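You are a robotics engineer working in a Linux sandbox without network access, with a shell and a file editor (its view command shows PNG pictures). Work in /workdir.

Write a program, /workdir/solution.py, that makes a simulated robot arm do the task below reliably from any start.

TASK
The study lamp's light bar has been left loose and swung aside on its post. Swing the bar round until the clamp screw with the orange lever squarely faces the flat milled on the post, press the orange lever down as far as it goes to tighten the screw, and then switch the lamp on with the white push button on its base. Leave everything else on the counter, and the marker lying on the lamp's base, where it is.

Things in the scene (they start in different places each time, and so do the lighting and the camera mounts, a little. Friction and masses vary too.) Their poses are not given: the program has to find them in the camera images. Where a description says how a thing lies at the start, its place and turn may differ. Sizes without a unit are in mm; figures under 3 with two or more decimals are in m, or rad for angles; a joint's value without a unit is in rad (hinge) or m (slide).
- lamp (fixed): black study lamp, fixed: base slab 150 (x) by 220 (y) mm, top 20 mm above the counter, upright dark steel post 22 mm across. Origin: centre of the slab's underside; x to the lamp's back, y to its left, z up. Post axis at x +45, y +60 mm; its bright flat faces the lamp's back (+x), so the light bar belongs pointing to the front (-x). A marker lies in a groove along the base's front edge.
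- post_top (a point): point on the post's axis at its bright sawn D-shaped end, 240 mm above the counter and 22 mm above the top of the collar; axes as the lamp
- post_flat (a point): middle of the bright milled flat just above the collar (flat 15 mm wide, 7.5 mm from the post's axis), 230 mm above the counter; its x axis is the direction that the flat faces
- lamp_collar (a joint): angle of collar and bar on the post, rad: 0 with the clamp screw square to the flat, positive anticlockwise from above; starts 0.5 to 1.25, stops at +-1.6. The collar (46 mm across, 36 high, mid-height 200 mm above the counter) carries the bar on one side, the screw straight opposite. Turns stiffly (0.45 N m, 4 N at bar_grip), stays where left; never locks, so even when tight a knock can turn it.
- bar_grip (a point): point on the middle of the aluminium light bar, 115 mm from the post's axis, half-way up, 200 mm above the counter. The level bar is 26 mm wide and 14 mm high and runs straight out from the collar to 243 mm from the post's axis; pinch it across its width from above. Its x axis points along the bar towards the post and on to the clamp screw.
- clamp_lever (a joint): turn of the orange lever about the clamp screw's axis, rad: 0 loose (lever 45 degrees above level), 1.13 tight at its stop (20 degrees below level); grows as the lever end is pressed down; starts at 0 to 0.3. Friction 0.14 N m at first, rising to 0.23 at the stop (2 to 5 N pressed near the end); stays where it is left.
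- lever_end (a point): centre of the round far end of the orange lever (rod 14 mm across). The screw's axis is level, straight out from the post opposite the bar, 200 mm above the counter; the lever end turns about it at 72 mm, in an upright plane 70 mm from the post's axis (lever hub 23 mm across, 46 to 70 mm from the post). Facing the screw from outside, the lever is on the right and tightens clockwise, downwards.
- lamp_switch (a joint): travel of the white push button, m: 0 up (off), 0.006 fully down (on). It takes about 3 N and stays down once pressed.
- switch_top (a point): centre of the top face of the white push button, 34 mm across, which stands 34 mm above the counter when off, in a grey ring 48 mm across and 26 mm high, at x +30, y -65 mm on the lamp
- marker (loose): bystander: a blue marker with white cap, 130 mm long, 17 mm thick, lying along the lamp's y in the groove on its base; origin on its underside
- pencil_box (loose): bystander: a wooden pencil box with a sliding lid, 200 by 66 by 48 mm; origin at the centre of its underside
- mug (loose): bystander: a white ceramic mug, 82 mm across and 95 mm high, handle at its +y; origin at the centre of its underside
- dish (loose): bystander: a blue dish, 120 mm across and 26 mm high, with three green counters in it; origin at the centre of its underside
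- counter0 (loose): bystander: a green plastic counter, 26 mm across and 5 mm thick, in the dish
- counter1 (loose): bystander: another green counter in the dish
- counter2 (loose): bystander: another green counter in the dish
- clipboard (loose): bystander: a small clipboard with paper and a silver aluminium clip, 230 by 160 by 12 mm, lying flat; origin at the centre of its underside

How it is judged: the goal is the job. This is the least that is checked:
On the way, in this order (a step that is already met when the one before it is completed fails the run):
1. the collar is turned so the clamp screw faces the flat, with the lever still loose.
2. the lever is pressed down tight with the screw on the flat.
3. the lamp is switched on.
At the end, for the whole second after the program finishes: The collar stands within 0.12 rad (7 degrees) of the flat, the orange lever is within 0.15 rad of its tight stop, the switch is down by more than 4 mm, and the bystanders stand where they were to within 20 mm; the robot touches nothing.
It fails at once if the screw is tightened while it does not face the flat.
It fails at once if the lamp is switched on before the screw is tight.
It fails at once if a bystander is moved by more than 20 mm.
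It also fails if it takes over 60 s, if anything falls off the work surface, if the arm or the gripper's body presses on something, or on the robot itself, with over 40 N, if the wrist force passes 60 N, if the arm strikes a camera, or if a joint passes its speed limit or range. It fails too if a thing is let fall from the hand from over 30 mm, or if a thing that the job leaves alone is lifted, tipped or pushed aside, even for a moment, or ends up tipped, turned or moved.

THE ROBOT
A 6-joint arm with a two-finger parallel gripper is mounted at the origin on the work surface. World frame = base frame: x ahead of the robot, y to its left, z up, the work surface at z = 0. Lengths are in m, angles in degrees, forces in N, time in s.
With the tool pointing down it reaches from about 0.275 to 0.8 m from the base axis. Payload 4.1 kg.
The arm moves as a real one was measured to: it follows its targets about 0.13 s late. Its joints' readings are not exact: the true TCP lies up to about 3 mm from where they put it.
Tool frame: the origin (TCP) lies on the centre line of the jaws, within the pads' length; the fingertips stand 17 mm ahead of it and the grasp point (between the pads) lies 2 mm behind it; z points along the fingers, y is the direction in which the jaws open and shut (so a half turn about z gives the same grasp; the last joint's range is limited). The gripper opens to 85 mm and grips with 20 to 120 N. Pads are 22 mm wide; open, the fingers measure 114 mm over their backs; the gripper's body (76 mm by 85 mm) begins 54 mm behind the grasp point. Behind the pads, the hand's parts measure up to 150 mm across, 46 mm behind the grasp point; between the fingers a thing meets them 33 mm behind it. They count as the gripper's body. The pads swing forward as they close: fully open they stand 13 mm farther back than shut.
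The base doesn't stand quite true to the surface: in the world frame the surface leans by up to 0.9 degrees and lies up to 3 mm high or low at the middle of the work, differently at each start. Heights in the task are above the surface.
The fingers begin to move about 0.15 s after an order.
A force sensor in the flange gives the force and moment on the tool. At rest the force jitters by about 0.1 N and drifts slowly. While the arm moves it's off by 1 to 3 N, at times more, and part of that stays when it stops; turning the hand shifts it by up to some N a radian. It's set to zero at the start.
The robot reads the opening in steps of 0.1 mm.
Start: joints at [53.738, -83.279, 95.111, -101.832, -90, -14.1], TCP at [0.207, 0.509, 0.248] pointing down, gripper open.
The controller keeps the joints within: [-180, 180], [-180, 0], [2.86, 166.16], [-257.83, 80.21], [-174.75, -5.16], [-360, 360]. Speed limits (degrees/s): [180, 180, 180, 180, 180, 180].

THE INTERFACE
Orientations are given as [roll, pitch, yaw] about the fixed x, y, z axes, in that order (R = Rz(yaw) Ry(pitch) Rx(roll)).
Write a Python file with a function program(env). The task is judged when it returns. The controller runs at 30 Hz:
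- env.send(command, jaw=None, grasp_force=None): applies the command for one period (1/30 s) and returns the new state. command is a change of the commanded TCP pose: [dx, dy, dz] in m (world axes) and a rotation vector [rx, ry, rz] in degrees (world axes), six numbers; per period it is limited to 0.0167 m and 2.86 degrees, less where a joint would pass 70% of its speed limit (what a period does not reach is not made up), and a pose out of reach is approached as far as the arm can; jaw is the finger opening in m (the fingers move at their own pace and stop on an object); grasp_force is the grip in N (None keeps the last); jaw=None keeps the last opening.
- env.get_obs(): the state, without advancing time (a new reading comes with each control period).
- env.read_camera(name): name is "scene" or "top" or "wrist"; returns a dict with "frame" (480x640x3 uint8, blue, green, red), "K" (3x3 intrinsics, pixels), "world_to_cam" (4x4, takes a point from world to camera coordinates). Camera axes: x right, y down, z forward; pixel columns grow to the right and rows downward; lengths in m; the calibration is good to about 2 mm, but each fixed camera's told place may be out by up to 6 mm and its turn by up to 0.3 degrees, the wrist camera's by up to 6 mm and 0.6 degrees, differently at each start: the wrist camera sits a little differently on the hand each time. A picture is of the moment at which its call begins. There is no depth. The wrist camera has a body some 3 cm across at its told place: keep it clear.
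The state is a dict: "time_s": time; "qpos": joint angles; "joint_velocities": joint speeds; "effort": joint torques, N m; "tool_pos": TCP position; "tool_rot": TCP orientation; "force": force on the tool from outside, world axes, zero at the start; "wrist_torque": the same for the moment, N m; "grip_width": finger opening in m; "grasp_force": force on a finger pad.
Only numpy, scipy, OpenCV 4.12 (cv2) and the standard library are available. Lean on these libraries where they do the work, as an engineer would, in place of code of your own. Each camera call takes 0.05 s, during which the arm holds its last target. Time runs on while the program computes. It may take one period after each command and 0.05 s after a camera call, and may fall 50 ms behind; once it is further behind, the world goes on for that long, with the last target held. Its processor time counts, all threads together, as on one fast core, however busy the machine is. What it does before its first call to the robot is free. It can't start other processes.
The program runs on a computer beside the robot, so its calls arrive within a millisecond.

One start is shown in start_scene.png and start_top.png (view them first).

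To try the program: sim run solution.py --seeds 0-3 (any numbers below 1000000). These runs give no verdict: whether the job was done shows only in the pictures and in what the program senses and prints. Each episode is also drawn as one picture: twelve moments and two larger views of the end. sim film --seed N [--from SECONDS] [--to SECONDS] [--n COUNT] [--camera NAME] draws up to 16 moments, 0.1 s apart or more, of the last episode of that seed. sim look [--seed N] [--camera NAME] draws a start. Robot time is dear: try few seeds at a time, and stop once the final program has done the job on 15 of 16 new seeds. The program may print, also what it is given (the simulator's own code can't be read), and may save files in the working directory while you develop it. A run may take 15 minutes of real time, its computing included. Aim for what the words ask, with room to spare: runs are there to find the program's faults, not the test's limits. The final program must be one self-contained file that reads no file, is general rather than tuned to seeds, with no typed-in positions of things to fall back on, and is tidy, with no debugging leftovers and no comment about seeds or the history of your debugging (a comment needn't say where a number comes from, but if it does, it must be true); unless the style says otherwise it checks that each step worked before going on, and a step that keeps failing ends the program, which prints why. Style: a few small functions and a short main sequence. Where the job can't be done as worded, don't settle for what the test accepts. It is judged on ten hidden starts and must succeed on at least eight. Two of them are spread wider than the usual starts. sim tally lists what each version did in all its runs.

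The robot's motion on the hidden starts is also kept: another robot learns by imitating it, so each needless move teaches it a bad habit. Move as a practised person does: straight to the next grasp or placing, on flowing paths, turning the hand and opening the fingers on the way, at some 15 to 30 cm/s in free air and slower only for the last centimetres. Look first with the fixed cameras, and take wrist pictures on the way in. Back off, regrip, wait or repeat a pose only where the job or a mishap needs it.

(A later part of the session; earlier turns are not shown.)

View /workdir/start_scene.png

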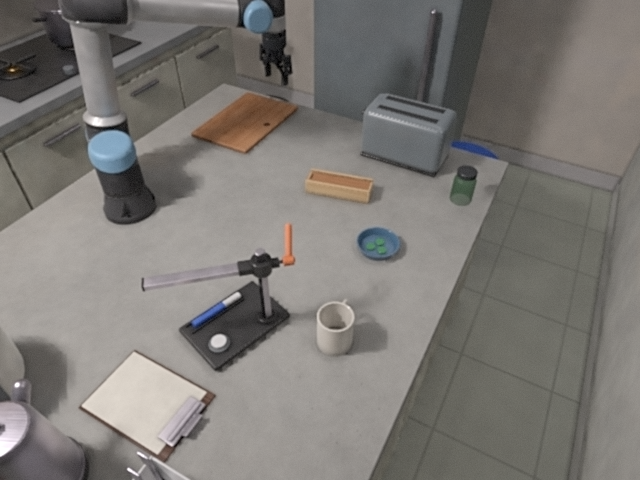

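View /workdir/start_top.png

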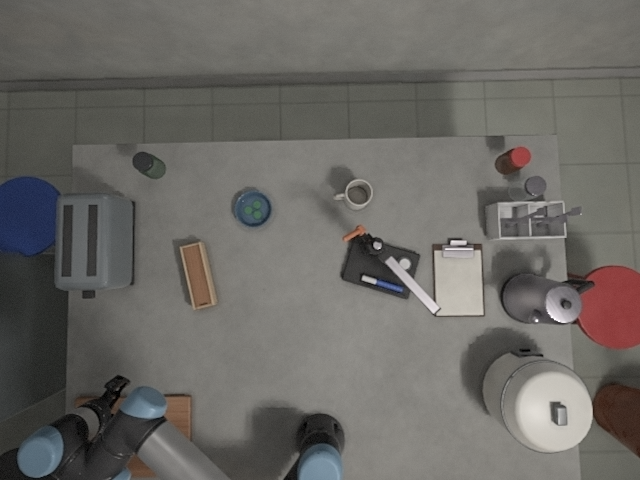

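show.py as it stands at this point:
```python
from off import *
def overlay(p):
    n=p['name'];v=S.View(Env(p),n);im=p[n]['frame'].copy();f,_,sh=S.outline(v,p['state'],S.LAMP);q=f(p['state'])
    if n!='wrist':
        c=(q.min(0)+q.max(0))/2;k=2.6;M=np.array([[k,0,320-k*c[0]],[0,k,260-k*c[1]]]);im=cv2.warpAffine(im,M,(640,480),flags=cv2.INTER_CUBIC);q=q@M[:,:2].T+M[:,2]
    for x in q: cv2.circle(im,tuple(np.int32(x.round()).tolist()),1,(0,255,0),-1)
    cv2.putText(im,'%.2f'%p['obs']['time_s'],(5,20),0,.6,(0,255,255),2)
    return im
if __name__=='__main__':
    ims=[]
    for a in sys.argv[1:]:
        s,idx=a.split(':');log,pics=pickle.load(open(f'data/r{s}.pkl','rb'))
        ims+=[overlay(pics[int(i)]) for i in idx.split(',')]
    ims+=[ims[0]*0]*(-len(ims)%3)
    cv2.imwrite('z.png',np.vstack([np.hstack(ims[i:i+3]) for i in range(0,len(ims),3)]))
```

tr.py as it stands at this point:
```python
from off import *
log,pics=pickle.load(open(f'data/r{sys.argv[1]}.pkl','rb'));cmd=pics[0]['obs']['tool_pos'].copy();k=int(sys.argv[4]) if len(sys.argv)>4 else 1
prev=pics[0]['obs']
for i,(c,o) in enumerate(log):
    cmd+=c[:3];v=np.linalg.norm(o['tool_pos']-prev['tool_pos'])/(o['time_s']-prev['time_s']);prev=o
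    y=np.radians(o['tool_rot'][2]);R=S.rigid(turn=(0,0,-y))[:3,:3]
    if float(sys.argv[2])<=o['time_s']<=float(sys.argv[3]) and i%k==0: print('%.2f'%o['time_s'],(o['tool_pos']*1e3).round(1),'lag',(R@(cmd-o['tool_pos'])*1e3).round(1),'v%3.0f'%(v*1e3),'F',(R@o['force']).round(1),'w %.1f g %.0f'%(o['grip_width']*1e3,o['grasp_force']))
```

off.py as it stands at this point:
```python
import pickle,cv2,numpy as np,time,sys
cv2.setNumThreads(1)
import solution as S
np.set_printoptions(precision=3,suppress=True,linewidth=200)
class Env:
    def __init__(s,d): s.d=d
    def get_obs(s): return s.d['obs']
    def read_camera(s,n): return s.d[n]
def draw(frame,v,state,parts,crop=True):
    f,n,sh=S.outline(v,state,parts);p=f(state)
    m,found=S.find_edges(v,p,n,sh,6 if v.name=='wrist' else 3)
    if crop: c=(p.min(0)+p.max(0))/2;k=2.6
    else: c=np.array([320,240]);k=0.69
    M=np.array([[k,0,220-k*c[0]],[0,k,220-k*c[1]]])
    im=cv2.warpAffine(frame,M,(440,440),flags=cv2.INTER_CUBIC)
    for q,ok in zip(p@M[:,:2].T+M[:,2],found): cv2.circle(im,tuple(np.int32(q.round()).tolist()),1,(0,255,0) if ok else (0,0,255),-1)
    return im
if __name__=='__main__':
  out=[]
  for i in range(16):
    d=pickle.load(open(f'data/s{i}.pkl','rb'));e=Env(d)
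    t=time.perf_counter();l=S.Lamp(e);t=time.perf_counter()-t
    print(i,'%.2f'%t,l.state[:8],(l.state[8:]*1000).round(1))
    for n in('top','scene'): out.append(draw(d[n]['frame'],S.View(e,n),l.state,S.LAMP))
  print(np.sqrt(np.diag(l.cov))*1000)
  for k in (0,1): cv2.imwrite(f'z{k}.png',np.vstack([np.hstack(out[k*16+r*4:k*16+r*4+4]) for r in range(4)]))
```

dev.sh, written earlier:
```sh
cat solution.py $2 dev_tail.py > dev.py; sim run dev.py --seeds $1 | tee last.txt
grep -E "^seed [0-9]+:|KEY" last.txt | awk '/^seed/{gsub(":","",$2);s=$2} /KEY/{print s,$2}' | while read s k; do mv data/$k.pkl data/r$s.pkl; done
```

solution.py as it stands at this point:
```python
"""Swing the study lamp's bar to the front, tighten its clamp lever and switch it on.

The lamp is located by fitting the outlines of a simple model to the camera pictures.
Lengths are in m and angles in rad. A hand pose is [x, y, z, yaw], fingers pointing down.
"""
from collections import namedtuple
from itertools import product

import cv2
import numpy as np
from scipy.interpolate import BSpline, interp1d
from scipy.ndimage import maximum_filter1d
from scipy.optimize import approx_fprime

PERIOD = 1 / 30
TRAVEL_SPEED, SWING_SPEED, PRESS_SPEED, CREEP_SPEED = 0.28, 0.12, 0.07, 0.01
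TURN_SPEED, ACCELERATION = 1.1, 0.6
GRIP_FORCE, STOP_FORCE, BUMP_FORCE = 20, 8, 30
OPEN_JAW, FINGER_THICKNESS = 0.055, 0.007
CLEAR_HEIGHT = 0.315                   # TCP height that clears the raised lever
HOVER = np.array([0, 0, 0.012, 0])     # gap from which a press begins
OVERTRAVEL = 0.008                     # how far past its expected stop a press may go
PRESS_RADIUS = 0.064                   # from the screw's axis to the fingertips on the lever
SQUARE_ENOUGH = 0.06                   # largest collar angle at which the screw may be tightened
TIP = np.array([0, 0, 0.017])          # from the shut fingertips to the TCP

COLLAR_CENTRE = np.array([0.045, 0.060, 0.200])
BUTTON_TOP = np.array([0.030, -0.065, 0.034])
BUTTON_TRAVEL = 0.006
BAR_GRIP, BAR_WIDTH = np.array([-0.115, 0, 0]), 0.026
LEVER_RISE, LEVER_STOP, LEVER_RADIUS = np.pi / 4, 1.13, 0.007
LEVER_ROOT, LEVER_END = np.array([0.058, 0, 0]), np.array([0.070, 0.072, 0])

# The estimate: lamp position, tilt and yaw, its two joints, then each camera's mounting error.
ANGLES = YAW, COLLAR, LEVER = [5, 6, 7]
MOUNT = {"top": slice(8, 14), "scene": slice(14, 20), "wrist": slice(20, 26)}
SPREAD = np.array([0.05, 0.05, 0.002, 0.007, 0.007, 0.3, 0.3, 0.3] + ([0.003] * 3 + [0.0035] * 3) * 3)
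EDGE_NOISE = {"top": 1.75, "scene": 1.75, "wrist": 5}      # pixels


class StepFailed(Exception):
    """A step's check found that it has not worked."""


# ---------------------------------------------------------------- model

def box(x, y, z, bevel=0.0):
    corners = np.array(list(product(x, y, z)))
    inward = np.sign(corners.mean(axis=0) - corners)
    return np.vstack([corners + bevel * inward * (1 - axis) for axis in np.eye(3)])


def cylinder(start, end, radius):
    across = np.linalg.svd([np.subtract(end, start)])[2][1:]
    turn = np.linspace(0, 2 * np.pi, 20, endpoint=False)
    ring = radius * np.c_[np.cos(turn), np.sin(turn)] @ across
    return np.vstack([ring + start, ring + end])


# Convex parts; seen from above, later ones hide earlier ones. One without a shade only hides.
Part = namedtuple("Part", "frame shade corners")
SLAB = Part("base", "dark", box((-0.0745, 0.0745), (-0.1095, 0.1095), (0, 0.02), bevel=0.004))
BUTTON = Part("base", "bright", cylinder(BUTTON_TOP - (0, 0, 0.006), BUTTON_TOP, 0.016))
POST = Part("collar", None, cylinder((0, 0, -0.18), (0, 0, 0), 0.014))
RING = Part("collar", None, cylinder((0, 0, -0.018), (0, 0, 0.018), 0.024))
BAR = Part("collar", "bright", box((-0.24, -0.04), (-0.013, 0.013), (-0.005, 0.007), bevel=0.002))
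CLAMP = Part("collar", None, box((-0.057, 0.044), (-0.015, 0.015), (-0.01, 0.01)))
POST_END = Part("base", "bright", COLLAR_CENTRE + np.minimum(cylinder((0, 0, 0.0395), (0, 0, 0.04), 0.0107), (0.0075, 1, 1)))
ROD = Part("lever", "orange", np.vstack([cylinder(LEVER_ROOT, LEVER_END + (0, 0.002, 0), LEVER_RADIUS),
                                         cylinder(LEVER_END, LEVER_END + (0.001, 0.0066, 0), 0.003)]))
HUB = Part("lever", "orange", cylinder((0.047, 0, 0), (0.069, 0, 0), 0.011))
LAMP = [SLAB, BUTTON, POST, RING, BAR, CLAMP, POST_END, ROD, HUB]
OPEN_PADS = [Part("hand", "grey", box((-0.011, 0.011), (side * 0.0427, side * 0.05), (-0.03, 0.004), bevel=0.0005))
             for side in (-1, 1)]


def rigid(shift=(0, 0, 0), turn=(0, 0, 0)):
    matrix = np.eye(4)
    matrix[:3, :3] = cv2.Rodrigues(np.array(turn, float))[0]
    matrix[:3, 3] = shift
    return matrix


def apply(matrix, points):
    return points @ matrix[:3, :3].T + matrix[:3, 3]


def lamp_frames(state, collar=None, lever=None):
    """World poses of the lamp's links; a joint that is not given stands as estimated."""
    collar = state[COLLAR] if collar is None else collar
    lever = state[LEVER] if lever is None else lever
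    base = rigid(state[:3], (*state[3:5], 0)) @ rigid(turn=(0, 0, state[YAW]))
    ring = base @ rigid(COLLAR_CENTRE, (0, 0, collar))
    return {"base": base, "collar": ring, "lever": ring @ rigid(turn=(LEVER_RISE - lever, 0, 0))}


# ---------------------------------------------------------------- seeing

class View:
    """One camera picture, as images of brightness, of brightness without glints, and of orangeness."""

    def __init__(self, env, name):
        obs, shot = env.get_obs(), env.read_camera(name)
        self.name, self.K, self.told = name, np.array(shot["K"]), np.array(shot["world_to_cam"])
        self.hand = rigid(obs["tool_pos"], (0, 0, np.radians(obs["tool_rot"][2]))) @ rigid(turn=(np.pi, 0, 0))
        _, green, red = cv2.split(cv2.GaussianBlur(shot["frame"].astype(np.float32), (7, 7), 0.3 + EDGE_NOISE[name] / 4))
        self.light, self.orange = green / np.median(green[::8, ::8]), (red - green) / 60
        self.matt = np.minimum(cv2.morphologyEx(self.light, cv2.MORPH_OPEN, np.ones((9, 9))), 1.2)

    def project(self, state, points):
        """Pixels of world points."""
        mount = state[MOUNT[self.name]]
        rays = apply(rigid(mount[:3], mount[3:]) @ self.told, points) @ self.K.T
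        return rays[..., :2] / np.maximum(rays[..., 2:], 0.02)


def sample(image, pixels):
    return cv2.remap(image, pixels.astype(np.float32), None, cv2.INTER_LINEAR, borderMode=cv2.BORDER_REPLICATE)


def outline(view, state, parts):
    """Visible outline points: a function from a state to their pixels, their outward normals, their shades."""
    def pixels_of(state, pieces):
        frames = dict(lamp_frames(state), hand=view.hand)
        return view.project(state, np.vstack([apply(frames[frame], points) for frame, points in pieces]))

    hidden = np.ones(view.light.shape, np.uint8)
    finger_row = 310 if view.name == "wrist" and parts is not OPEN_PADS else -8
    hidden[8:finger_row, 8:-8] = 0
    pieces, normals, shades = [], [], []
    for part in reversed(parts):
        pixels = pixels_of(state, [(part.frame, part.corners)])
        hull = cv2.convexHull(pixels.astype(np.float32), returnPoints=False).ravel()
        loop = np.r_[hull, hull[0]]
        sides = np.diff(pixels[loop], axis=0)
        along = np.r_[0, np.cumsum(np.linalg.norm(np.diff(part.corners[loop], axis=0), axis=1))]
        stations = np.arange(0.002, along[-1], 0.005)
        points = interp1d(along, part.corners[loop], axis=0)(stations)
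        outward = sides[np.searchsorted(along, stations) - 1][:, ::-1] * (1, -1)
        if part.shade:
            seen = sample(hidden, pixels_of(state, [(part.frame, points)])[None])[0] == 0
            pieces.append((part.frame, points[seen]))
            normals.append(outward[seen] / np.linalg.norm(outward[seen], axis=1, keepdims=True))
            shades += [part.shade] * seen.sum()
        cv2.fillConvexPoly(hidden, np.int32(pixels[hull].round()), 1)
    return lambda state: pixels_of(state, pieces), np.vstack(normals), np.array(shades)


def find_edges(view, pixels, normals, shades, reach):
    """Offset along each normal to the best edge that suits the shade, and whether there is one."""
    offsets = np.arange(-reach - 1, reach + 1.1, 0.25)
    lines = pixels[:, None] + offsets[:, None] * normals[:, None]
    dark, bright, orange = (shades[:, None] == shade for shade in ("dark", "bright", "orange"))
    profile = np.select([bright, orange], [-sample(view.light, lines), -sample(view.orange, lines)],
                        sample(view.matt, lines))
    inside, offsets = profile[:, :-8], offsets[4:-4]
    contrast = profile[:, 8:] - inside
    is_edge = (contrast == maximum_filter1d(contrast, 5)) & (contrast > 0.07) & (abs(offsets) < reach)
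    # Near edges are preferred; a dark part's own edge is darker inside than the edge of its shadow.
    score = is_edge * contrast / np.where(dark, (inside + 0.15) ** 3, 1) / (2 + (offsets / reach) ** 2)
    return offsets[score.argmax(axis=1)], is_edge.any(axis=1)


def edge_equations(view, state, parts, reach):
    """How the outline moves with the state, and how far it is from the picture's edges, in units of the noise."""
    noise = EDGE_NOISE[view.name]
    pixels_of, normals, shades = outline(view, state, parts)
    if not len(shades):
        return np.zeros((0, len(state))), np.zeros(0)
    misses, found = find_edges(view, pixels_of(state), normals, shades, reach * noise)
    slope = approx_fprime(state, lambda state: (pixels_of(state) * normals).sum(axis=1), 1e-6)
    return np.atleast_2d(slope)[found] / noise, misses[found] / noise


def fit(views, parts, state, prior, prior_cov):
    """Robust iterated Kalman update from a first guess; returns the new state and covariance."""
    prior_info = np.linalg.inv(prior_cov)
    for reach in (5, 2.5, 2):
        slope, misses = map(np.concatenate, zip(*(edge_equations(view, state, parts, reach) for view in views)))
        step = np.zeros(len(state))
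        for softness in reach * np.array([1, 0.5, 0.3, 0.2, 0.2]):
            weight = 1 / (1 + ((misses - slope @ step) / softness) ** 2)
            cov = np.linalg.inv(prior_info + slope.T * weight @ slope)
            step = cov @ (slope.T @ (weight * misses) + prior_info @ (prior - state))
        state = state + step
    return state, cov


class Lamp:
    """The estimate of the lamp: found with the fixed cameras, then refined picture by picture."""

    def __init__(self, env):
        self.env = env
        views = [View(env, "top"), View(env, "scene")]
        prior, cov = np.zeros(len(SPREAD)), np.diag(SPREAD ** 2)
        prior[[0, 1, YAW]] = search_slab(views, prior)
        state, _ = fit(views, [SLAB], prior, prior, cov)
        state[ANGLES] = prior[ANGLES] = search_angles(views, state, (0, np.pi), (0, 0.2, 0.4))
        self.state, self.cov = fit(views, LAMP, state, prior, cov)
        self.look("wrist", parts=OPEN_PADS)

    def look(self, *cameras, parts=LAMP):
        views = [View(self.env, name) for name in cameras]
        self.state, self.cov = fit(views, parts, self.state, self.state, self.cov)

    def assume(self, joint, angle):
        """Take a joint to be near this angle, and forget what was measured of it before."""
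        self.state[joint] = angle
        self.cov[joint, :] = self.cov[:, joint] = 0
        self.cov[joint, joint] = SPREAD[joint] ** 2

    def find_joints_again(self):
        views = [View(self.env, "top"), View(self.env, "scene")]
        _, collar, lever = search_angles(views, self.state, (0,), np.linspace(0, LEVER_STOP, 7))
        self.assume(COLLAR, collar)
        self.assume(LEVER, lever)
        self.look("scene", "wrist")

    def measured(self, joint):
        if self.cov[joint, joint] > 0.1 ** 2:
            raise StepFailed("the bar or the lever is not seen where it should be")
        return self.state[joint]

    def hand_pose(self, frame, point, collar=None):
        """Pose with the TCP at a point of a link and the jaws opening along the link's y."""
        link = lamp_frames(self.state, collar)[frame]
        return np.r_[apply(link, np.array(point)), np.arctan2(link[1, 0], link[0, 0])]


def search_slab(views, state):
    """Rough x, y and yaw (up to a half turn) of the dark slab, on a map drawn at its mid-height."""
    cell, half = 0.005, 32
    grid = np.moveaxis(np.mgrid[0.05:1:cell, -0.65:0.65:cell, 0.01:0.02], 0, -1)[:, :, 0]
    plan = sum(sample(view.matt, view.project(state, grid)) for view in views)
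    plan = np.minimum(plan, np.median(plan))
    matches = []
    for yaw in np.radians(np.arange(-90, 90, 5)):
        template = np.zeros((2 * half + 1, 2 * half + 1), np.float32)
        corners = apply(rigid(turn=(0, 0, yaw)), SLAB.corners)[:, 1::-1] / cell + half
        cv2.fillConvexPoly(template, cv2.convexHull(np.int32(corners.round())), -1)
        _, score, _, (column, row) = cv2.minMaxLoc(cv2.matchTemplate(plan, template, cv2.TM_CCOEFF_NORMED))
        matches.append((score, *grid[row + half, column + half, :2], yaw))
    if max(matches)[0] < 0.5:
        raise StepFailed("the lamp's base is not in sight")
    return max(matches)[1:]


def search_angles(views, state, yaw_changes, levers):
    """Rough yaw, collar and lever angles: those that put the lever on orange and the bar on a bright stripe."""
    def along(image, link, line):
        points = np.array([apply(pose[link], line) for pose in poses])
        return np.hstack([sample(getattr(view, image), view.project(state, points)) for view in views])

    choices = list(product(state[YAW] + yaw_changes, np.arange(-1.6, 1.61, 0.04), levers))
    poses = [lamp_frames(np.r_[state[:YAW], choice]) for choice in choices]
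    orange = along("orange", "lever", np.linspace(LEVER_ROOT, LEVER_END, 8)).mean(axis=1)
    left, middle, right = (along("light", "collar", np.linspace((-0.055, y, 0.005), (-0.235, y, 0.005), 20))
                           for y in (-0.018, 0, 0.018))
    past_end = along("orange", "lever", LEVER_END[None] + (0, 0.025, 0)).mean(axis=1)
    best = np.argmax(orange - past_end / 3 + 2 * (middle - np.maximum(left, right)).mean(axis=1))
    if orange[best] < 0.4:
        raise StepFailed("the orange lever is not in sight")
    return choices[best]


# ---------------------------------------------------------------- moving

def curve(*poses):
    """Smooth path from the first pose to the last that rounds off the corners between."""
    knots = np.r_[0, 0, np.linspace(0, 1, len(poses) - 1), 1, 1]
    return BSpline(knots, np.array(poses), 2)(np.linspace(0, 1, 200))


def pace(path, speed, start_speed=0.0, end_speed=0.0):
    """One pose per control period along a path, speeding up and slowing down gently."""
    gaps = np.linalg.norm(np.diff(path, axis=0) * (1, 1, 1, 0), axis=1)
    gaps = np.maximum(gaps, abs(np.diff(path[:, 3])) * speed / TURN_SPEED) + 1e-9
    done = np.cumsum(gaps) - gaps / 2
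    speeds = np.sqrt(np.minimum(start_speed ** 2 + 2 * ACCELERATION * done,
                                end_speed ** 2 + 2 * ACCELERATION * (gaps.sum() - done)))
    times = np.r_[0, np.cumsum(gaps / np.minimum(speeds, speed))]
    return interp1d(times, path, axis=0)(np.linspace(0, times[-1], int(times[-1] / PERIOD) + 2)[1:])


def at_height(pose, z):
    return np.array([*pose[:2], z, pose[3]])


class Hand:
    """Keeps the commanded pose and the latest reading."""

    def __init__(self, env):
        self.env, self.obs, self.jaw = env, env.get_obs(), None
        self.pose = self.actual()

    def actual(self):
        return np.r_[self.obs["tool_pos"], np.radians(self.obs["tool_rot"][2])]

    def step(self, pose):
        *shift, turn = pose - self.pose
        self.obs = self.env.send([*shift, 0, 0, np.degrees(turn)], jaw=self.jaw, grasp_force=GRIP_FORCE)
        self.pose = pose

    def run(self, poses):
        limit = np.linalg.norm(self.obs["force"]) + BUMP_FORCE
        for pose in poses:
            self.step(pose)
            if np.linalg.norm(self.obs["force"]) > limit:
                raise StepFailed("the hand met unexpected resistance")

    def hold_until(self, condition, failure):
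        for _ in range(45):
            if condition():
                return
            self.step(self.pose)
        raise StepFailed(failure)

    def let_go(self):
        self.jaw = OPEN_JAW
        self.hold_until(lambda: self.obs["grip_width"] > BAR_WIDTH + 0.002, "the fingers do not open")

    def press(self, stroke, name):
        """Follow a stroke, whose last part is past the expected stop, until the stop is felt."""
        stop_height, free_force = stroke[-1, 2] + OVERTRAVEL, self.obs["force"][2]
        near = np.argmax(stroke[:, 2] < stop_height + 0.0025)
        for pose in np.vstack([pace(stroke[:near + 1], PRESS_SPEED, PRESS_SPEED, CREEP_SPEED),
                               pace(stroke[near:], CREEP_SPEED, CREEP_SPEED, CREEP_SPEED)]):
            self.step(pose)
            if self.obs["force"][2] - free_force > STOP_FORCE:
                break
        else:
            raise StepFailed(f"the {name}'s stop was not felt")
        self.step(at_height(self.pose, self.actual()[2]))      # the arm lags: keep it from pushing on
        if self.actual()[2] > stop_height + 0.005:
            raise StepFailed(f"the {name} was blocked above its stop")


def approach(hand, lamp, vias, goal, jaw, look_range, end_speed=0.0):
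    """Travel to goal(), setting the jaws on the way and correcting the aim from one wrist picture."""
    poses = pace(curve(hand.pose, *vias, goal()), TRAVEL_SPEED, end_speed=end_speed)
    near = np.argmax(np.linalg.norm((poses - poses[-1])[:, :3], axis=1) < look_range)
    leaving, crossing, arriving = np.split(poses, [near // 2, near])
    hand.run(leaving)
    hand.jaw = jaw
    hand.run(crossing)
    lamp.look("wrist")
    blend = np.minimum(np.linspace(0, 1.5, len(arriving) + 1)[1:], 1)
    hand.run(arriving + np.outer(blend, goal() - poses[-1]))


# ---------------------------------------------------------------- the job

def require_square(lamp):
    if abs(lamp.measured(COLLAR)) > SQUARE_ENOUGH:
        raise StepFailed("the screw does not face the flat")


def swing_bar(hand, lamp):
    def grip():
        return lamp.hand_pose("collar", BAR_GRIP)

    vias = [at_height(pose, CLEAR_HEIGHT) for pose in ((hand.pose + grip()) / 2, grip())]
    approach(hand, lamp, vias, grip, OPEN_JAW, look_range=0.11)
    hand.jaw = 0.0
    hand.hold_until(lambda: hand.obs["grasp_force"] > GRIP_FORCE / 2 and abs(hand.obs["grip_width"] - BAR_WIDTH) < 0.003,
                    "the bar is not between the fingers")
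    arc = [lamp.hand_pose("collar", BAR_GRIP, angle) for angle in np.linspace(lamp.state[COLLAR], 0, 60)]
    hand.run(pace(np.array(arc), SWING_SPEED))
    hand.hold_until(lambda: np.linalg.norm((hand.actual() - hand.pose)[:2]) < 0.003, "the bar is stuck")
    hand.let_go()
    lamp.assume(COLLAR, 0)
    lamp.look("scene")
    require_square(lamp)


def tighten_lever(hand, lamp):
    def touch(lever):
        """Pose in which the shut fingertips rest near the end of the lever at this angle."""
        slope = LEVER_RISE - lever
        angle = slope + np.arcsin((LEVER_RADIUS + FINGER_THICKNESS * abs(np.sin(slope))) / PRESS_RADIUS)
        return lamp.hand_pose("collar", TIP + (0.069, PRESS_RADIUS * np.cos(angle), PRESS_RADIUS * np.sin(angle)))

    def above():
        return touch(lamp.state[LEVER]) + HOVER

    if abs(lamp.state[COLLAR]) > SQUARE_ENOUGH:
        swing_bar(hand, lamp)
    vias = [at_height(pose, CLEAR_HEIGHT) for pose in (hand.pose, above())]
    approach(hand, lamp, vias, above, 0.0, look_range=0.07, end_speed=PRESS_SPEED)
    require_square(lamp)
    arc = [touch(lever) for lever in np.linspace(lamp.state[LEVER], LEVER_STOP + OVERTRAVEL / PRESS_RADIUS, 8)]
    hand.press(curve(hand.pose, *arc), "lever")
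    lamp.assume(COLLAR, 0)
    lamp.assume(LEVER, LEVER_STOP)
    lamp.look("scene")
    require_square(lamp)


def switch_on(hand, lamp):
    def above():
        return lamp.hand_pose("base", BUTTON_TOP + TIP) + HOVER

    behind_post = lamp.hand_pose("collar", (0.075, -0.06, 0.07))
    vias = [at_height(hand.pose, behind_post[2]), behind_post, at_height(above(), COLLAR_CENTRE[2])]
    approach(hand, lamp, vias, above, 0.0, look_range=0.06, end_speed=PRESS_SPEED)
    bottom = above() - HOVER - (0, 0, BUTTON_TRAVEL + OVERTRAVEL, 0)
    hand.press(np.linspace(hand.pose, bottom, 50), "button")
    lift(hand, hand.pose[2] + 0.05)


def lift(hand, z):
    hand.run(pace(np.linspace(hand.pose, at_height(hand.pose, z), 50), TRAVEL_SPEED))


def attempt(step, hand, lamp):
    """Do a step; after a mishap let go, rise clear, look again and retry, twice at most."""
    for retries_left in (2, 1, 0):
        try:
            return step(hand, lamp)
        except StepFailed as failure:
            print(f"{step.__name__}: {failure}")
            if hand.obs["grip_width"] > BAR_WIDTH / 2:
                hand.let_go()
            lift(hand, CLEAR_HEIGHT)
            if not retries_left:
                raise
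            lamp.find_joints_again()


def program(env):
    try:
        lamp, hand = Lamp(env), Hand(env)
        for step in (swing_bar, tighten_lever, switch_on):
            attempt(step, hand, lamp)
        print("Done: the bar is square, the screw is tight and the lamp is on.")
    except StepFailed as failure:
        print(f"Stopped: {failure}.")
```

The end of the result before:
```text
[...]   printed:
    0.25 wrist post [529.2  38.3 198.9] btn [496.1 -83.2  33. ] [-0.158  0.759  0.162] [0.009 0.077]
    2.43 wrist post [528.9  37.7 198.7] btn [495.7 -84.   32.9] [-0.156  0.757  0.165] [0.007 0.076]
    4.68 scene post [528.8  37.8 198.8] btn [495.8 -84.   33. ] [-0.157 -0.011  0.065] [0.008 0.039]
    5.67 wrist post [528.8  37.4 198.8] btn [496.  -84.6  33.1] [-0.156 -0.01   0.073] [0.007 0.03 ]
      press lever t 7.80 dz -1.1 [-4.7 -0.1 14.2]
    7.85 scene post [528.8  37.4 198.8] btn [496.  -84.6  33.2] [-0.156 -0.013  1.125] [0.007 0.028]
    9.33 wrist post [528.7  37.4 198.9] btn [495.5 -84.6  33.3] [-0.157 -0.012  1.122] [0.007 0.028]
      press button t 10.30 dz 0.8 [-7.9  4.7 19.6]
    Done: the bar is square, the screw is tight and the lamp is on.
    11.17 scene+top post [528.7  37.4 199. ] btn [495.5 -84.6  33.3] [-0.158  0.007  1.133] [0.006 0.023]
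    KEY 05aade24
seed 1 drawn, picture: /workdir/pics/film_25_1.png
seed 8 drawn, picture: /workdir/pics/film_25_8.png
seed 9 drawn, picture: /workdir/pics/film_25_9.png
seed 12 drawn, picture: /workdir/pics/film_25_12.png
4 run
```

```bash
cd /workdir; python3 show.py 1:5,6,9 8:3,5,9 9:6,8,9; python3 tr.py 8 3.3 5.4 3; python3 tr.py 8 6.8 8.5 2;python3 tr.py 8 10.4 11.1 1
```

View /workdir/z.png

```text
3.32 [658.   84.9 200.3] lag [-0.  -0.1 -0.9] v 22 F [-1.3 -3.2 -0.3] w 55.1 g 0
3.42 [658.1  84.9 199.6] lag [-0.  -0.  -0.1] v  4 F [-0.8 -2.2  0.3] w 44.3 g 0
3.52 [658.1  84.9 199.4] lag [ 0. -0. -0.] v  1 F [-1.1 -2.4  0.2] w 29.3 g 0
3.62 [658.   84.8 199.6] lag [ 0.1  2.4 -0.2] v  3 F [-1.7 -2.8  1.8] w 25.6 g 25
3.72 [655.3  84.2 199.5] lag [ 0.4  8.1 -0.1] v 41 F [-2.2 -3.1  3. ] w 25.6 g 26
3.82 [647.9  82.8 199.6] lag [ 0.8 12.4 -0.1] v 91 F [-3.9 -3.3  1.1] w 25.6 g 26
3.92 [637.2  81.6 199.6] lag [ 1.  13.5 -0.1] v113 F [-4.1 -3.2  0.4] w 25.6 g 27
4.02 [625.6  81.4 199.6] lag [ 1.1 13.8 -0.1] v117 F [-4.7 -0.6  2.3] w 25.6 g 27
4.12 [613.8  82.5 199.6] lag [ 1.2 13.8 -0.2] v119 F [-8.2  0.3  1. ] w 25.6 g 27
4.22 [602.1  84.7 199.7] lag [ 1.4 13.9 -0.2] v119 F [-9.   2.1  2.1] w 25.6 g 28
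4.32 [590.7  88.1 199.7] lag [ 1.5 13.9 -0.2] v119 F [-12.2   1.6   3.6] w 25.6 g 29
4.42 [579.7  92.7 199.7] lag [ 1.6 14.  -0.2] v119 F [-14.3   2.8   5.7] w 25.6 g 29
4.52 [569.2  98.4 199.7] lag [ 1.8 14.1 -0.2] v119 F [-18.3   3.9   7.4] w 25.6 g 30
4.62 [559.4 105.1 199.7] lag [ 1.9 14.1 -0.2] v119 F [-20.1   3.5  10.4] w 25.6 g 30
4.72 [550.3 112.8 199.7] lag [ 1.9 12.6 -0.2] v118 F [-26.1   4.6   9.9] w 25.6 g 30
4.82 [543.3 119.9 199.8] lag [ 1.6  7.4 -0.2] v 87 F [-25.1   5.4  11.5] w 25.6 g 29
4.92 [539.8 124.  199.8] lag [ 1.5  2.1 -0.2] v 36 F [-25.8   5.5  13.2] w 25.6 g 28
5.02 [538.9 125.1 199.8] lag [ 1.5  0.6 -0.2] v  8 F [-26.2   4.6  13.3] w 25.6 g 29
5.12 [539.5 126.1 199.8] lag [ 0.4  0.2 -0.2] v 29 F [ 0.5  2.7 -0.1] w 31.5 g 0
5.27 [539.6 126.5 200.2] lag [ 0.1 -0.   4.1] v 13 F [ 0.3  2.5 -0.4] w 53.6 g 0
5.37 [539.6 126.6 204.3] lag [ 0.5  0.  10.3] v 57 F [-0.5  2.9 -2. ] w 55.1 g 0
6.82 [659.4 273.9 267.6] lag [ 0.1  2.6 -7.5] v 70 F [0.3 2.4 0.1] w 0.0 g 0
6.88 [658.6 275.1 263.2] lag [ 0.   4.2 -6.6] v 69 F [-0.1  1.7  2.8] w -0.0 g 1
6.95 [657.3 277.  259.7] lag [-0.1  4.7 -6.8] v 64 F [-0.3  3.5  5.1] w 0.0 g 1
7.02 [655.7 279.2 256.1] lag [-0.1  4.6 -7.1] v 68 F [-0.5  4.1  4. ] w 0.0 g 2
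7.08 [654.  281.3 252.3] lag [-0.1  4.1 -7.3] v 70 F [-1.1  3.4  3.5] w 0.0 g 2
7.15 [652.6 283.2 248.3] lag [-0.   3.7 -7.6] v 70 F [-2.3  3.5  4.6] w 0.0 g 2
7.22 [651.2 284.9 244.2] lag [ 0.   3.2 -7.8] v 70 F [-3.4  4.3  3.8] w 0.0 g 2
7.28 [650.1 286.3 239.9] lag [ 0.1  2.6 -8. ] v 70 F [-2.5  3.1  2.3] w 0.0 g 2
7.35 [649.1 287.5 235.5] lag [ 0.1  2.1 -8.1] v 70 F [-3.6  3.1  3.1] w 0.0 g 2
7.42 [648.4 288.5 231. ] lag [ 0.1  1.6 -8.2] v 69 F [-3.5  3.8  3.2] w 0.0 g 2
7.48 [647.8 289.2 226.4] lag [ 0.1  1.  -8.3] v 70 F [-2.6  3.9  4.7] w 0.0 g 2
7.55 [647.5 289.7 221.9] lag [ 0.1  0.4 -8.4] v 69 F [-2.2  2.8  4.9] w -0.0 g 2
7.62 [647.4 289.9 217.3] lag [ 0.  -0.1 -8.2] v 69 F [-2.9  3.3  4.7] w -0.0 g 2
7.68 [647.4 289.8 212.9] lag [ 0.  -0.4 -5.8] v 64 F [-2.8  3.3  4.1] w -0.0 g 2
7.75 [647.5 289.6 209.6] lag [ 0.1 -0.3 -3.2] v 44 F [-1.   2.8  4.1] w -0.0 g 2
7.82 [647.7 289.5 207.8] lag [ 0.  -0.2 -2.1] v 23 F [-1.4  2.6  5. ] w -0.0 g 2
7.88 [647.7 289.4 206.8] lag [ 0.  -0.2 -1.7] v 14 F [-1.6  2.6  4.1] w -0.0 g 2
7.95 [647.8 289.3 206.1] lag [ 0.  -0.2 -1.6] v 11 F [-2.   2.7  4.4] w -0.0 g 2
8.02 [647.9 289.2 205.4] lag [ 0.  -0.2 -1.5] v 10 F [-1.8  3.3  5. ] w -0.0 g 2
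8.08 [648.  289.1 204.7] lag [ 0.  -0.2 -1.5] v 10 F [-2.6  2.3  5. ] w -0.0 g 2
8.15 [648.  289.1 204.1] lag [ 0.  -0.2 -1.5] v 10 F [-2.5  2.6  4.6] w -0.0 g 2
8.22 [648.1 289.  203.6] lag [-0.  -0.2 -1.7] v  6 F [-3.9  3.5  8.6] w -0.0 g 4
8.33 [648.2 288.9 203.8] lag [-0.  -0.1  0.9] v  4 F [-2.9  4.1  6.5] w -0.0 g 3
8.40 [648.1 288.9 204.4] lag [ 0.1 -0.2  3.8] v 12 F [-0.6  3.5  0.7] w -0.0 g 1
8.47 [648.2 288.8 206.3] lag [ 0.1 -0.5  8.1] v 37 F [ 1.   2.9 -1.2] w -0.0 g 0
10.42 [694.   89.   52.9] lag [-0.  0. -6.] v 61 F [ 1.6  3.5 -0.1] w 0.0 g 0
10.45 [693.9  89.   50.9] lag [ 0.   0.  -4.7] v 58 F [0.3 2.5 0.1] w 0.0 g 0
10.48 [693.9  89.   49.4] lag [ 0.  -0.  -3.5] v 47 F [-0.6  3.2  1.9] w 0.0 g 1
10.52 [693.9  89.   48.2] lag [ 0.   0.  -2.6] v 35 F [-0.7  3.2  3.2] w 0.0 g 1
10.55 [693.9  89.   47.3] lag [ 0.   0.  -2.1] v 26 F [-0.7  3.5  2.5] w 0.0 g 1
10.58 [693.9  89.   46.6] lag [ 0.  -0.  -1.8] v 20 F [-0.6  3.8  3.2] w 0.0 g 1
10.62 [693.9  89.   46.1] lag [ 0.  -0.  -1.6] v 16 F [-0.5  3.3  3.7] w 0.0 g 1
10.65 [693.9  89.   45.7] lag [ 0.   0.  -1.4] v 13 F [-1.   3.7  4. ] w 0.0 g 1
10.68 [693.9  89.   45.3] lag [ 0.  -0.  -1.4] v 11 F [-1.   4.   3.9] w 0.0 g 1
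10.72 [693.9  89.   44.9] lag [ 0.  -0.  -1.4] v 11 F [-1.4  3.3  3.5] w 0.0 g 1
10.75 [693.9  89.   44.6] lag [ 0.   0.  -1.3] v 10 F [-1.7  4.2  7.2] w 0.0 g 4
10.78 [694.   89.   44.5] lag [-0.   0.  -1.5] v  4 F [-4.2  5.7 11.5] w 0.0 g 6
10.82 [694.   88.9  44.4] lag [-0.   0.1  0.1] v  3 F [-6.2  7.2 14.4] w 0.0 g 7
10.85 [694.   89.   44.4] lag [-0.   0.   0.8] v  2 F [-5.6  6.4 11.6] w 0.0 g 6
10.88 [693.9  89.   44.6] lag [ 0.  -0.   1.9] v  5 F [-2.5  4.2  3.9] w 0.0 g 2
10.92 [693.9  89.   44.9] lag [ 0.  -0.   3.4] v  9 F [ 0.4  2.4 -0.2] w 0.0 g 0
10.95 [693.9  89.   45.5] lag [ 0.  -0.   5.3] v 18 F [ 0.4  2.5 -0.2] w 0.0 g 0
10.98 [693.8  89.   46.6] lag [ 0.1 -0.1  7.3] v 34 F [ 0.5  3.3 -0.6] w 0.0 g 0
11.02 [693.8  89.   48.3] lag [ 0.1 -0.1  9.3] v 50 F [ 1.6  3.2 -0.8] w 0.0 g 0
11.05 [693.8  89.   50.5] lag [ 0.1 -0.1 11.4] v 67 F [ 0.1  2.3 -1.7] w 0.0 g 0
11.08 [693.8  89.   53.3] lag [ 0.1 -0.1 13.5] v 84 F [-0.5  2.1 -2.1] w 0.0 g 0
```

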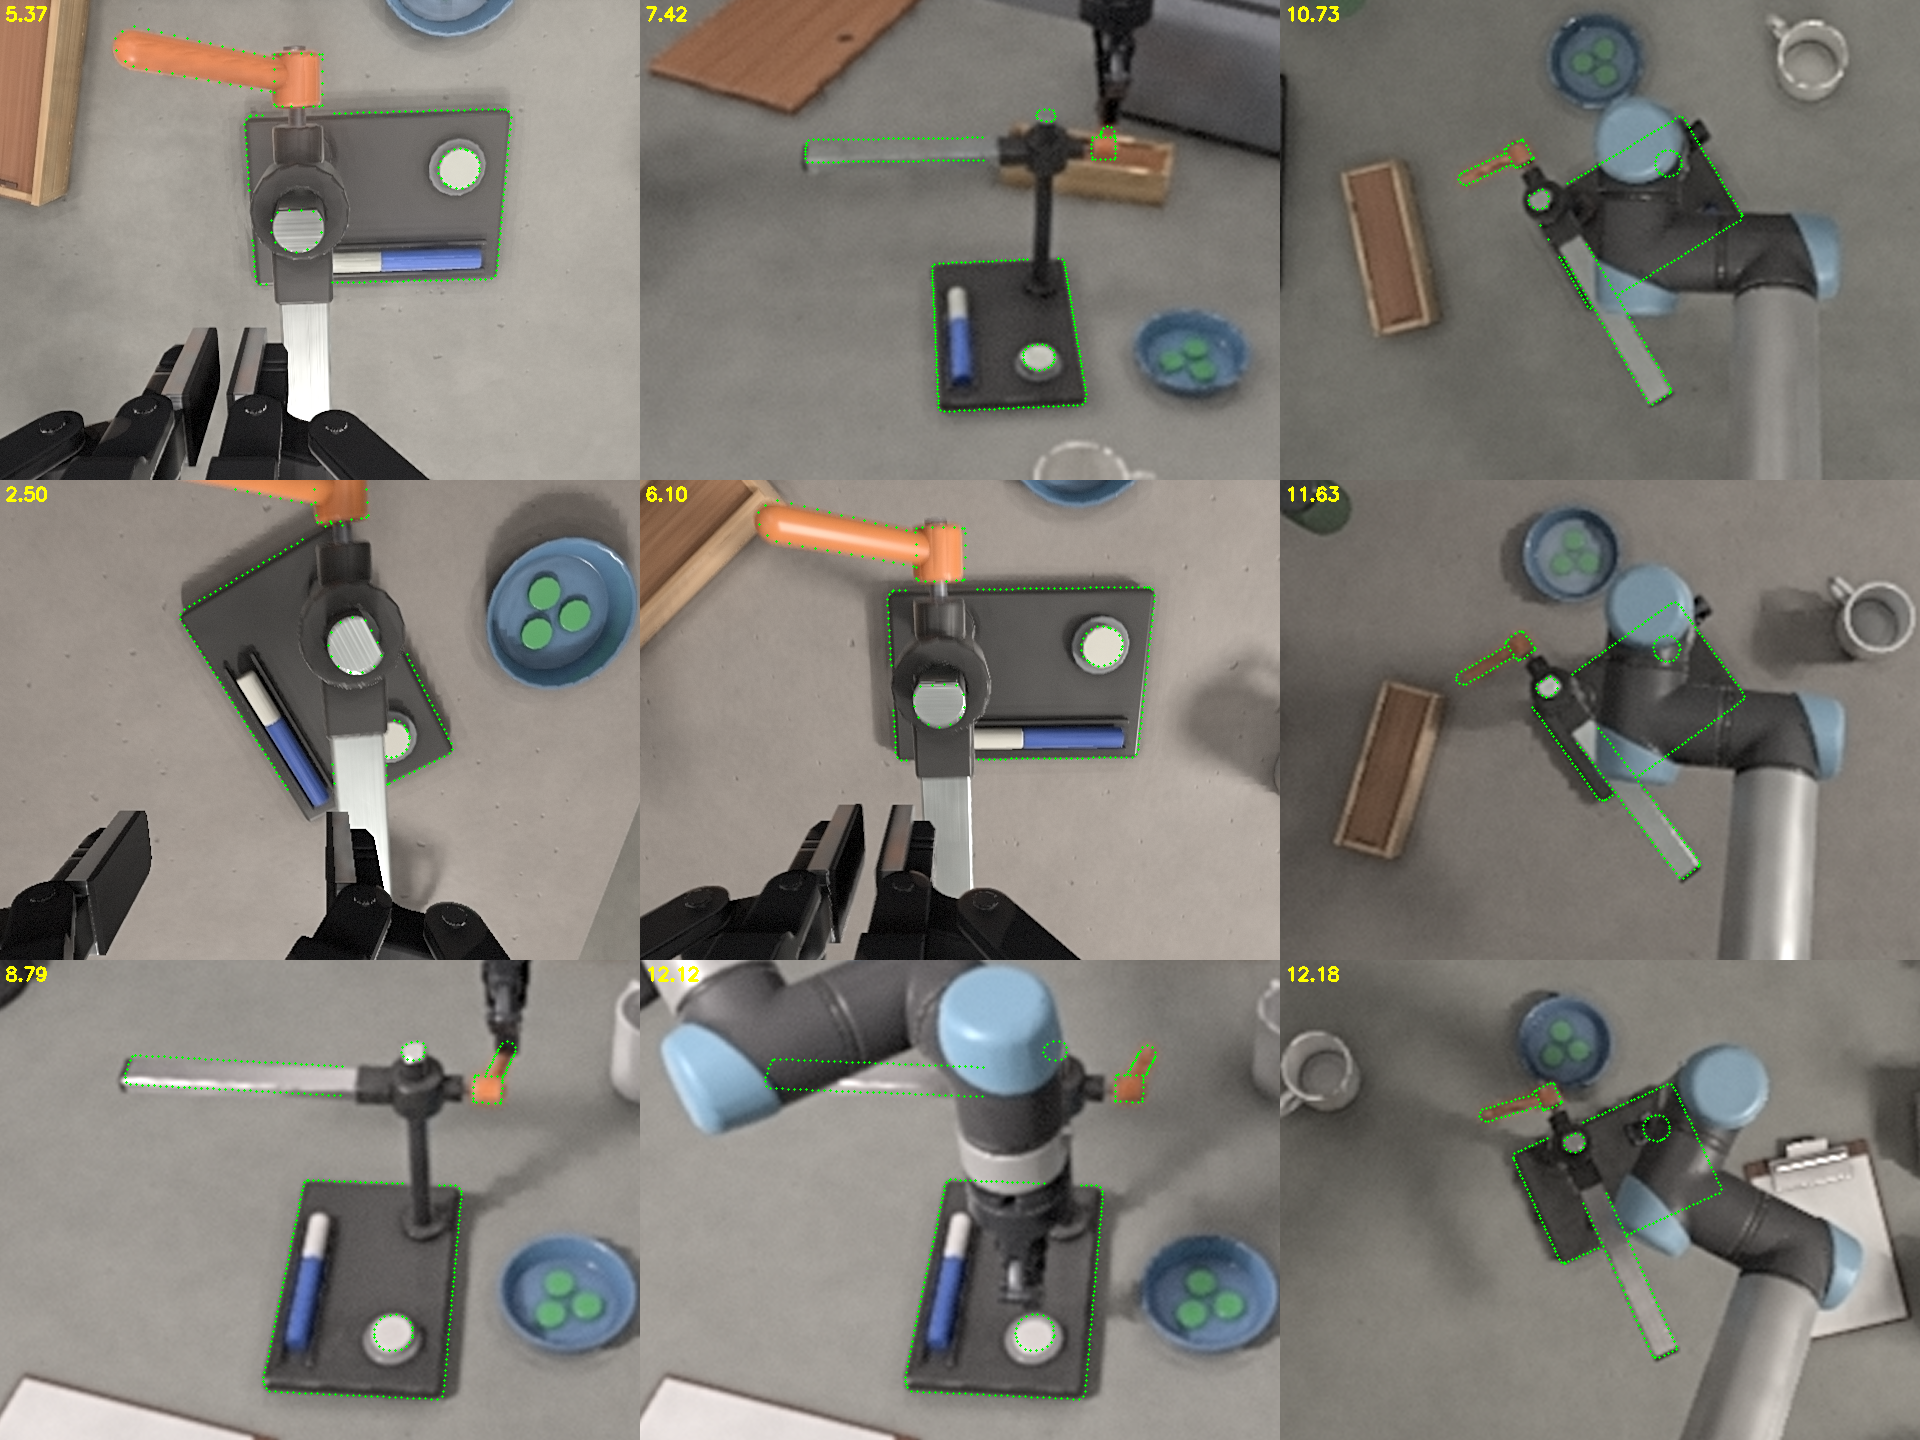

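```bash
cd /workdir; cat > chk.py <<'E'
from off import *
import copy
NB=[p._replace(shade=None) if p is S.BAR else p for p in S.LAMP]
for s in sys.argv[1:]:
    log,pics=pickle.load(open(f'data/r{s}.pkl','rb'))
    d={p['name']:p[p['name']] for p in pics[:3]};d['obs']=pics[0]['obs'];l=S.Lamp(Env(d))
    l.env=Env(pics[3]);l.look('wrist');r=''
    for k in (4,5,6,9):
        m=copy.copy(l);m.state=l.state.copy();m.cov=l.cov.copy();p=pics[k];m.env=Env(p);m.assume(6,0)
        if k>5:m.assume(7,1.13)
        m.look(p['name'],parts=NB if p['name']=='scene' else S.LAMP);r+=' %s %.3f(%.3f)'%(p['name'],m.state[6],m.cov[6,6]**.5)
    print(s,r)
E
python3 chk.py 1 8 9 12
```

```text
1  scene -0.033(0.024) wrist -0.005(0.011) scene -0.005(0.029) top -0.004(0.007)
8  scene -0.012(0.021) wrist 0.015(0.011) scene -0.015(0.025) top 0.021(0.007)
9  scene -0.007(0.018) wrist -0.005(0.011) scene 0.031(0.027) top 0.003(0.008)
12  scene 0.001(0.028) wrist -0.013(0.013) scene 0.023(0.032) top 0.004(0.007)
```

```bash
cd /workdir; cat > ed.py <<'E'
s=open('solution.py').read()
def rep(a,b):
    global s
    assert s.count(a)==1,a
    s=s.replace(a,b)
def between(a,b,new):
    global s
    s=s[:s.index(a)]+new+s[s.index(b):]
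rep('        if part.shade:\n','        if part.shade and not (part is BAR and view.name == "scene"):    # the bar\'s side blends with the counter\n')
between('    def measured','    def hand_pose','''    def is_square(self):
        """Whether the screw is seen to face the flat, allowing for how well it was seen."""
        doubt = np.sqrt(self.cov[COLLAR, COLLAR])
        return doubt < 0.07 and abs(self.state[COLLAR]) < min(0.04 + 2 * doubt, 0.1)

''')
rep('    if abs(lamp.measured(COLLAR)) > SQUARE_ENOUGH:\n        raise StepFailed("the screw does not face the flat")','    if not lamp.is_square():\n        raise StepFailed("the screw is not seen to face the flat")')
rep('if abs(lamp.state[COLLAR]) > SQUARE_ENOUGH:','if not lamp.is_square():')
rep('SQUARE_ENOUGH = 0.06                   # largest collar angle at which the screw may be tightened\n','GIVE = 8e-6                            # m per N and period by which the hand yields while swinging\n')
rep('self.look("scene", "wrist")','self.look("top", "scene", "wrist")')
rep('''    def run(self, poses):
        limit = np.linalg.norm(self.obs["force"]) + BUMP_FORCE
        for pose in poses:
            self.step(pose)
''','''    def run(self, poses, give=0.0):
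        """Follow poses; with some give, yield to forces that are not in the jaws' direction."""
        limit, offset = np.linalg.norm(self.obs["force"]) + BUMP_FORCE, np.zeros(4)
        for pose in poses:
            heading = rigid(turn=(0, 0, pose[3]))
            offset += give * (self.obs["force"] @ heading[:3]) * (1, 0, 1, 0)
            self.step(pose + heading @ offset)
''')
rep('pace(np.array(arc), SWING_SPEED))','pace(np.array(arc), SWING_SPEED), give=GIVE)')
rep('''def lift(hand, z):
    hand.run(pace(np.linspace(hand.pose, at_height(hand.pose, z), 50), TRAVEL_SPEED))


''','')
rep('    def let_go','''    def lift(self, z):
        self.run(pace(np.linspace(self.pose, at_height(self.pose, z), 50), TRAVEL_SPEED))

    def pinch_bar(self):
        self.jaw = 0.0
        self.hold_until(lambda: self.obs["grasp_force"] > GRIP_FORCE / 2
                        and abs(self.obs["grip_width"] - BAR_WIDTH) < 0.003, "the bar is not between the fingers")

    def let_go''')
between('    hand.jaw = 0.0\n','    arc = [lamp.hand_pose','    hand.pinch_bar()\n')
rep('lift(hand, hand.pose[2] + 0.05)','hand.lift(hand.pose[2] + 0.05)')
rep('lift(hand, CLEAR_HEIGHT)','hand.lift(CLEAR_HEIGHT)')
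rep('POST_END = Part("base", "bright", COLLAR','POST_END = Part("base", "bright",\n                COLLAR')
rep('''    finger_row = 310 if view.name == "wrist" and parts is not OPEN_PADS else -8
    hidden[8:finger_row, 8:-8] = 0''','''    last_row = FINGER_ROW if view.name == "wrist" and parts is not OPEN_PADS else -8
    hidden[8:last_row, 8:-8] = 0''')
rep('      # pixels\n','      # pixels\nFINGER_ROW = 310                       # below this row the fingers can hide the lamp from the wrist camera\n')
open('solution.py','w').write(s)
E
python3 ed.py; OMP_NUM_THREADS=1 python3 off.py | cut -c1-68; bash dev.sh 8,2,6,13,15
```

```text
0 0.33 [ 0.557 -0.109  0.001  0.007  0.004 -0.34   1.12   0.22 ] [ 0
1 0.30 [ 0.569  0.154 -0.001  0.001  0.002  0.523  0.737  0.088] [-0
2 0.35 [ 0.55   0.021 -0.     0.009 -0.001 -0.137  0.958  0.222] [ 1
3 0.31 [ 0.553 -0.021 -0.001  0.004 -0.008  0.413  0.57   0.171] [ 1
4 0.32 [ 0.598  0.044  0.001  0.     0.009 -0.433  0.959  0.059] [ 0
5 0.31 [ 0.535  0.103 -0.     0.006  0.    -0.225  0.541  0.095] [ 0
6 0.37 [ 0.49   0.038  0.001  0.001  0.009 -0.259  1.246  0.13 ] [ 1
7 0.36 [ 0.483  0.147 -0.     0.007  0.     0.02   0.731  0.247] [ 1
8 0.36 [ 0.634  0.119 -0.     0.     0.002  0.653  1.156  0.112] [ 0
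9 0.33 [ 0.623 -0.16   0.     0.     0.003  0.394  1.041  0.263] [ 0
10 0.34 [ 0.55  -0.092  0.     0.007  0.008 -0.221  0.9   -0.05 ] [ 
11 0.30 [ 0.497  0.078 -0.001  0.002 -0.004  0.026  0.613  0.291] [-
12 0.31 [ 0.477 -0.015 -0.001 -0.002 -0.008 -0.158  0.759  0.144] [-
13 0.34 [ 0.488  0.183  0.    -0.001 -0.     0.445  1.061  0.116] [ 
14 0.35 [ 0.471 -0.121  0.    -0.    -0.007 -0.182  0.989  0.147] [ 
15 0.29 [ 0.536  0.02  -0.001  0.007 -0.004 -0.033  0.936  0.023] [ 
[ 3.755  3.812  1.829  4.662  4.175  7.182  8.756 50.198  2.73   2.7
seed 8: ran (12.95 s, 0.08 s of it while the program computed)
  peaks (forces smoothed over 0.04 s; joint_speed as a share of its limit): {'wrist_N': 11.96, 'joint_speed': 0.37}
  printed:
    0.23 wrist post [633.7 193.4 199.6] btn [697.6  85.2  33.5] [0.654 1.156 0.112] [0.008 0.031]
    2.55 wrist post [630.9 196.6 199.6] btn [695.2  88.7  33.4] [0.656 1.155 0.098] [0.007 0.029]
    5.13 scene post [630.9 196.6 199.4] btn [695.1  88.6  33.2] [ 0.656 -0.017  0.101] [0.022 0.027]
    6.12 wrist post [630.8 197.5 199.2] btn [694.8  89.4  32.9] [0.655 0.008 0.109] [0.01  0.024]
      press lever t 8.25 dz -1.4 [-5.4  0.6  8.9]
    8.30 scene post [630.8 197.5 199.1] btn [694.8  89.3  32.9] [ 0.655 -0.01   1.211] [0.025 0.043]
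    9.78 wrist post [630.6 197.5 199.1] btn [694.   88.9  33. ] [ 0.653 -0.006  1.211] [0.025 0.043]
      press button t 10.78 dz 0.5 [-7.4  2.  12.6]
    Done: the bar is square, the screw is tight and the lamp is on.
    11.65 scene+top post [630.7 197.4 199.2] btn [694.   88.9  33. ] [0.652 0.021 0.994] [0.006 0.058]
    KEY 05c81f69
seed 2: ran (12.5 s, 0.07 s of it while the program computed)
  peaks (forces smoothed over 0.04 s; joint_speed as a share of its limit): {'wrist_N': 15.35, 'joint_speed': 0.4}
  printed:
    0.15 wrist post [602.5  72.4 200. ] btn [570.6 -47.8  32.8] [-0.138  0.959  0.219] [0.009 0.058]
    2.40 wrist post [601.4  68.7 198.9] btn [569.9 -51.6  31.7] [-0.136  0.957  0.209] [0.007 0.056]
    4.82 scene post [601.3  68.7 198.8] btn [569.9 -51.5  31.5] [-0.136 -0.009  0.193] [0.028 0.039]
    5.80 wrist post [601.5  69.4 198.8] btn [570.2 -50.8  31.5] [-0.135  0.011  0.212] [0.01 0.03]
      press lever t 7.77 dz -0.6 [-4.4 -1.9  9.7]
    7.82 scene post [601.5  69.4 198.7] btn [570.2 -50.8  31.4] [-0.135  0.     1.136] [0.034 0.048]
    9.30 wrist post [601.5  69.5 198.9] btn [569.7 -50.5  31.6] [-0.137  0.004  1.136] [0.034 0.048]
      press button t 10.27 dz 0.8 [-8.6  0.7 16.1]
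    Done: the bar is square, the screw is tight and the lamp is on.
    11.13 scene+top post [601.5  69.3 199. ] btn [569.6 -50.4  31.5] [-0.138  0.016  1.124] [0.01  0.025]
    KEY 05b16253
seed 6: ran (12.6 s, 0.13 s of it while the program computed)
  peaks (forces smoothed over 0.04 s; joint_speed as a share of its limit): {'wrist_N': 23.69, 'joint_speed': 0.41}
  printed:
    0.28 wrist post [550.5  84.7 200. ] btn [502.3 -32.1  34.3] [-0.261  1.248  0.127] [0.008 0.052]
    2.47 wrist post [551.3  85.  201. ] btn [503.  -31.8  35.3] [-0.257  1.245  0.14 ] [0.007 0.049]
    5.18 scene post [551.4  85.1 200.8] btn [503.  -31.8  35.2] [-0.256 -0.013  0.166] [0.028 0.031]
    6.17 wrist post [551.8  85.1 200.8] btn [503.6 -31.7  35.2] [-0.256 -0.002  0.176] [0.01  0.026]
      press lever t 8.03 dz 0.7 [-0.7 -6.4 10.2]
    8.08 scene post [551.8  85.1 200.7] btn [503.6 -31.7  35.1] [-0.255  0.014  1.168] [0.03  0.037]
    9.57 wrist post [551.8  85.1 200.9] btn [503.1 -31.5  35.2] [-0.257  0.017  1.169] [0.03  0.037]
      press button t 10.43 dz 1.9 [-10.5  -1.5  25.7]
    Done: the bar is square, the screw is tight and the lamp is on.
    11.30 scene+top post [551.8  85.1 200.9] btn [503.2 -31.5  35.2] [-0.257  0.     1.128] [0.006 0.024]
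    KEY 056ffea7
seed 13: ran (12.24 s, 0.11 s of it while the program computed)
  peaks (forces smoothed over 0.04 s; joint_speed as a share of its limit): {'wrist_N': 15.55, 'joint_speed': 0.4}
  printed:
    0.26 wrist post [503.1 256.5 199.9] btn [543.4 137.1  34. ] [0.445 1.059 0.113] [0.009 0.036]
    2.04 wrist post [503.  254.1 200.3] btn [543.4 135.4  33.9] [0.448 1.056 0.113] [0.008 0.034]
    4.56 scene post [503.  254.2 200.1] btn [543.4 135.3  33.8] [ 0.448 -0.006  0.117] [0.026 0.031]
    5.54 wrist post [502.4 253.4 200.6] btn [542.7 134.5  34.3] [ 0.449 -0.005  0.127] [0.01  0.026]
      press lever t 7.58 dz -0.4 [-0.5 -1.4 11.9]
    7.62 scene post [502.4 253.5 200.4] btn [542.7 134.5  34.3] [0.448 0.029 1.193] [0.031 0.05 ]
    9.11 wrist post [502.2 253.6 200.9] btn [541.9 134.6  34.5] [0.446 0.032 1.194] [0.031 0.05 ]
      press button t 10.07 dz 0.7 [-6.5  1.4 17.1]
    Done: the bar is square, the screw is tight and the lamp is on.
    10.94 scene+top post [502.3 253.6 200.8] btn [541.9 134.5  34.6] [ 0.446 -0.002  1.131] [0.007 0.034]
    KEY 05a83ff1
seed 15: ran (13.69 s, 0.19 s of it while the program computed)
  peaks (forces smoothed over 0.04 s; joint_speed as a share of its limit): {'wrist_N': 16.57, 'joint_speed': 0.4}
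  printed:
    0.34 wrist post [582.4  76.9 200. ] btn [564.  -46.4  33.1] [-0.032  0.935  0.025] [0.009 0.05 ]
    2.59 wrist post [583.5  76.6 202.1] btn [564.9 -46.2  34.9] [-0.034  0.939  0.022] [0.008 0.047]
    5.01 scene post [583.5  76.7 202. ] btn [564.9 -46.1  34.8] [-0.034 -0.022  0.019] [0.03  0.035]
    5.96 wrist post [584.8  76.2 201.5] btn [566.5 -46.6  34.1] [-0.034 -0.009  0.022] [0.012 0.03 ]
      press lever t 8.59 dz -5.8 [0.4 4.4 9.6]
    8.64 scene post [584.8  76.2 201.4] btn [566.5 -46.5  34. ] [-0.034  0.012  1.165] [0.037 0.048]
    10.12 wrist post [584.7  76.1 201.3] btn [566.2 -46.7  34. ] [-0.035  0.014  1.164] [0.037 0.048]
      press button t 11.53 dz -3.5 [-7.6  0.2 17.7]
    Done: the bar is square, the screw is tight and the lamp is on.
    12.39 scene+top post [584.7  76.  201.3] btn [566.2 -46.7  34. ] [-0.035 -0.003  1.142] [0.009 0.025]
    KEY 05bb655b
seed 2 drawn, picture: /workdir/pics/film_30_2.png
seed 6 drawn, picture: /workdir/pics/film_30_6.png
seed 8 drawn, picture: /workdir/pics/film_30_8.png
seed 13 drawn, picture: /workdir/pics/film_30_13.png
seed 15 drawn, picture: /workdir/pics/film_30_15.png
5 run
```

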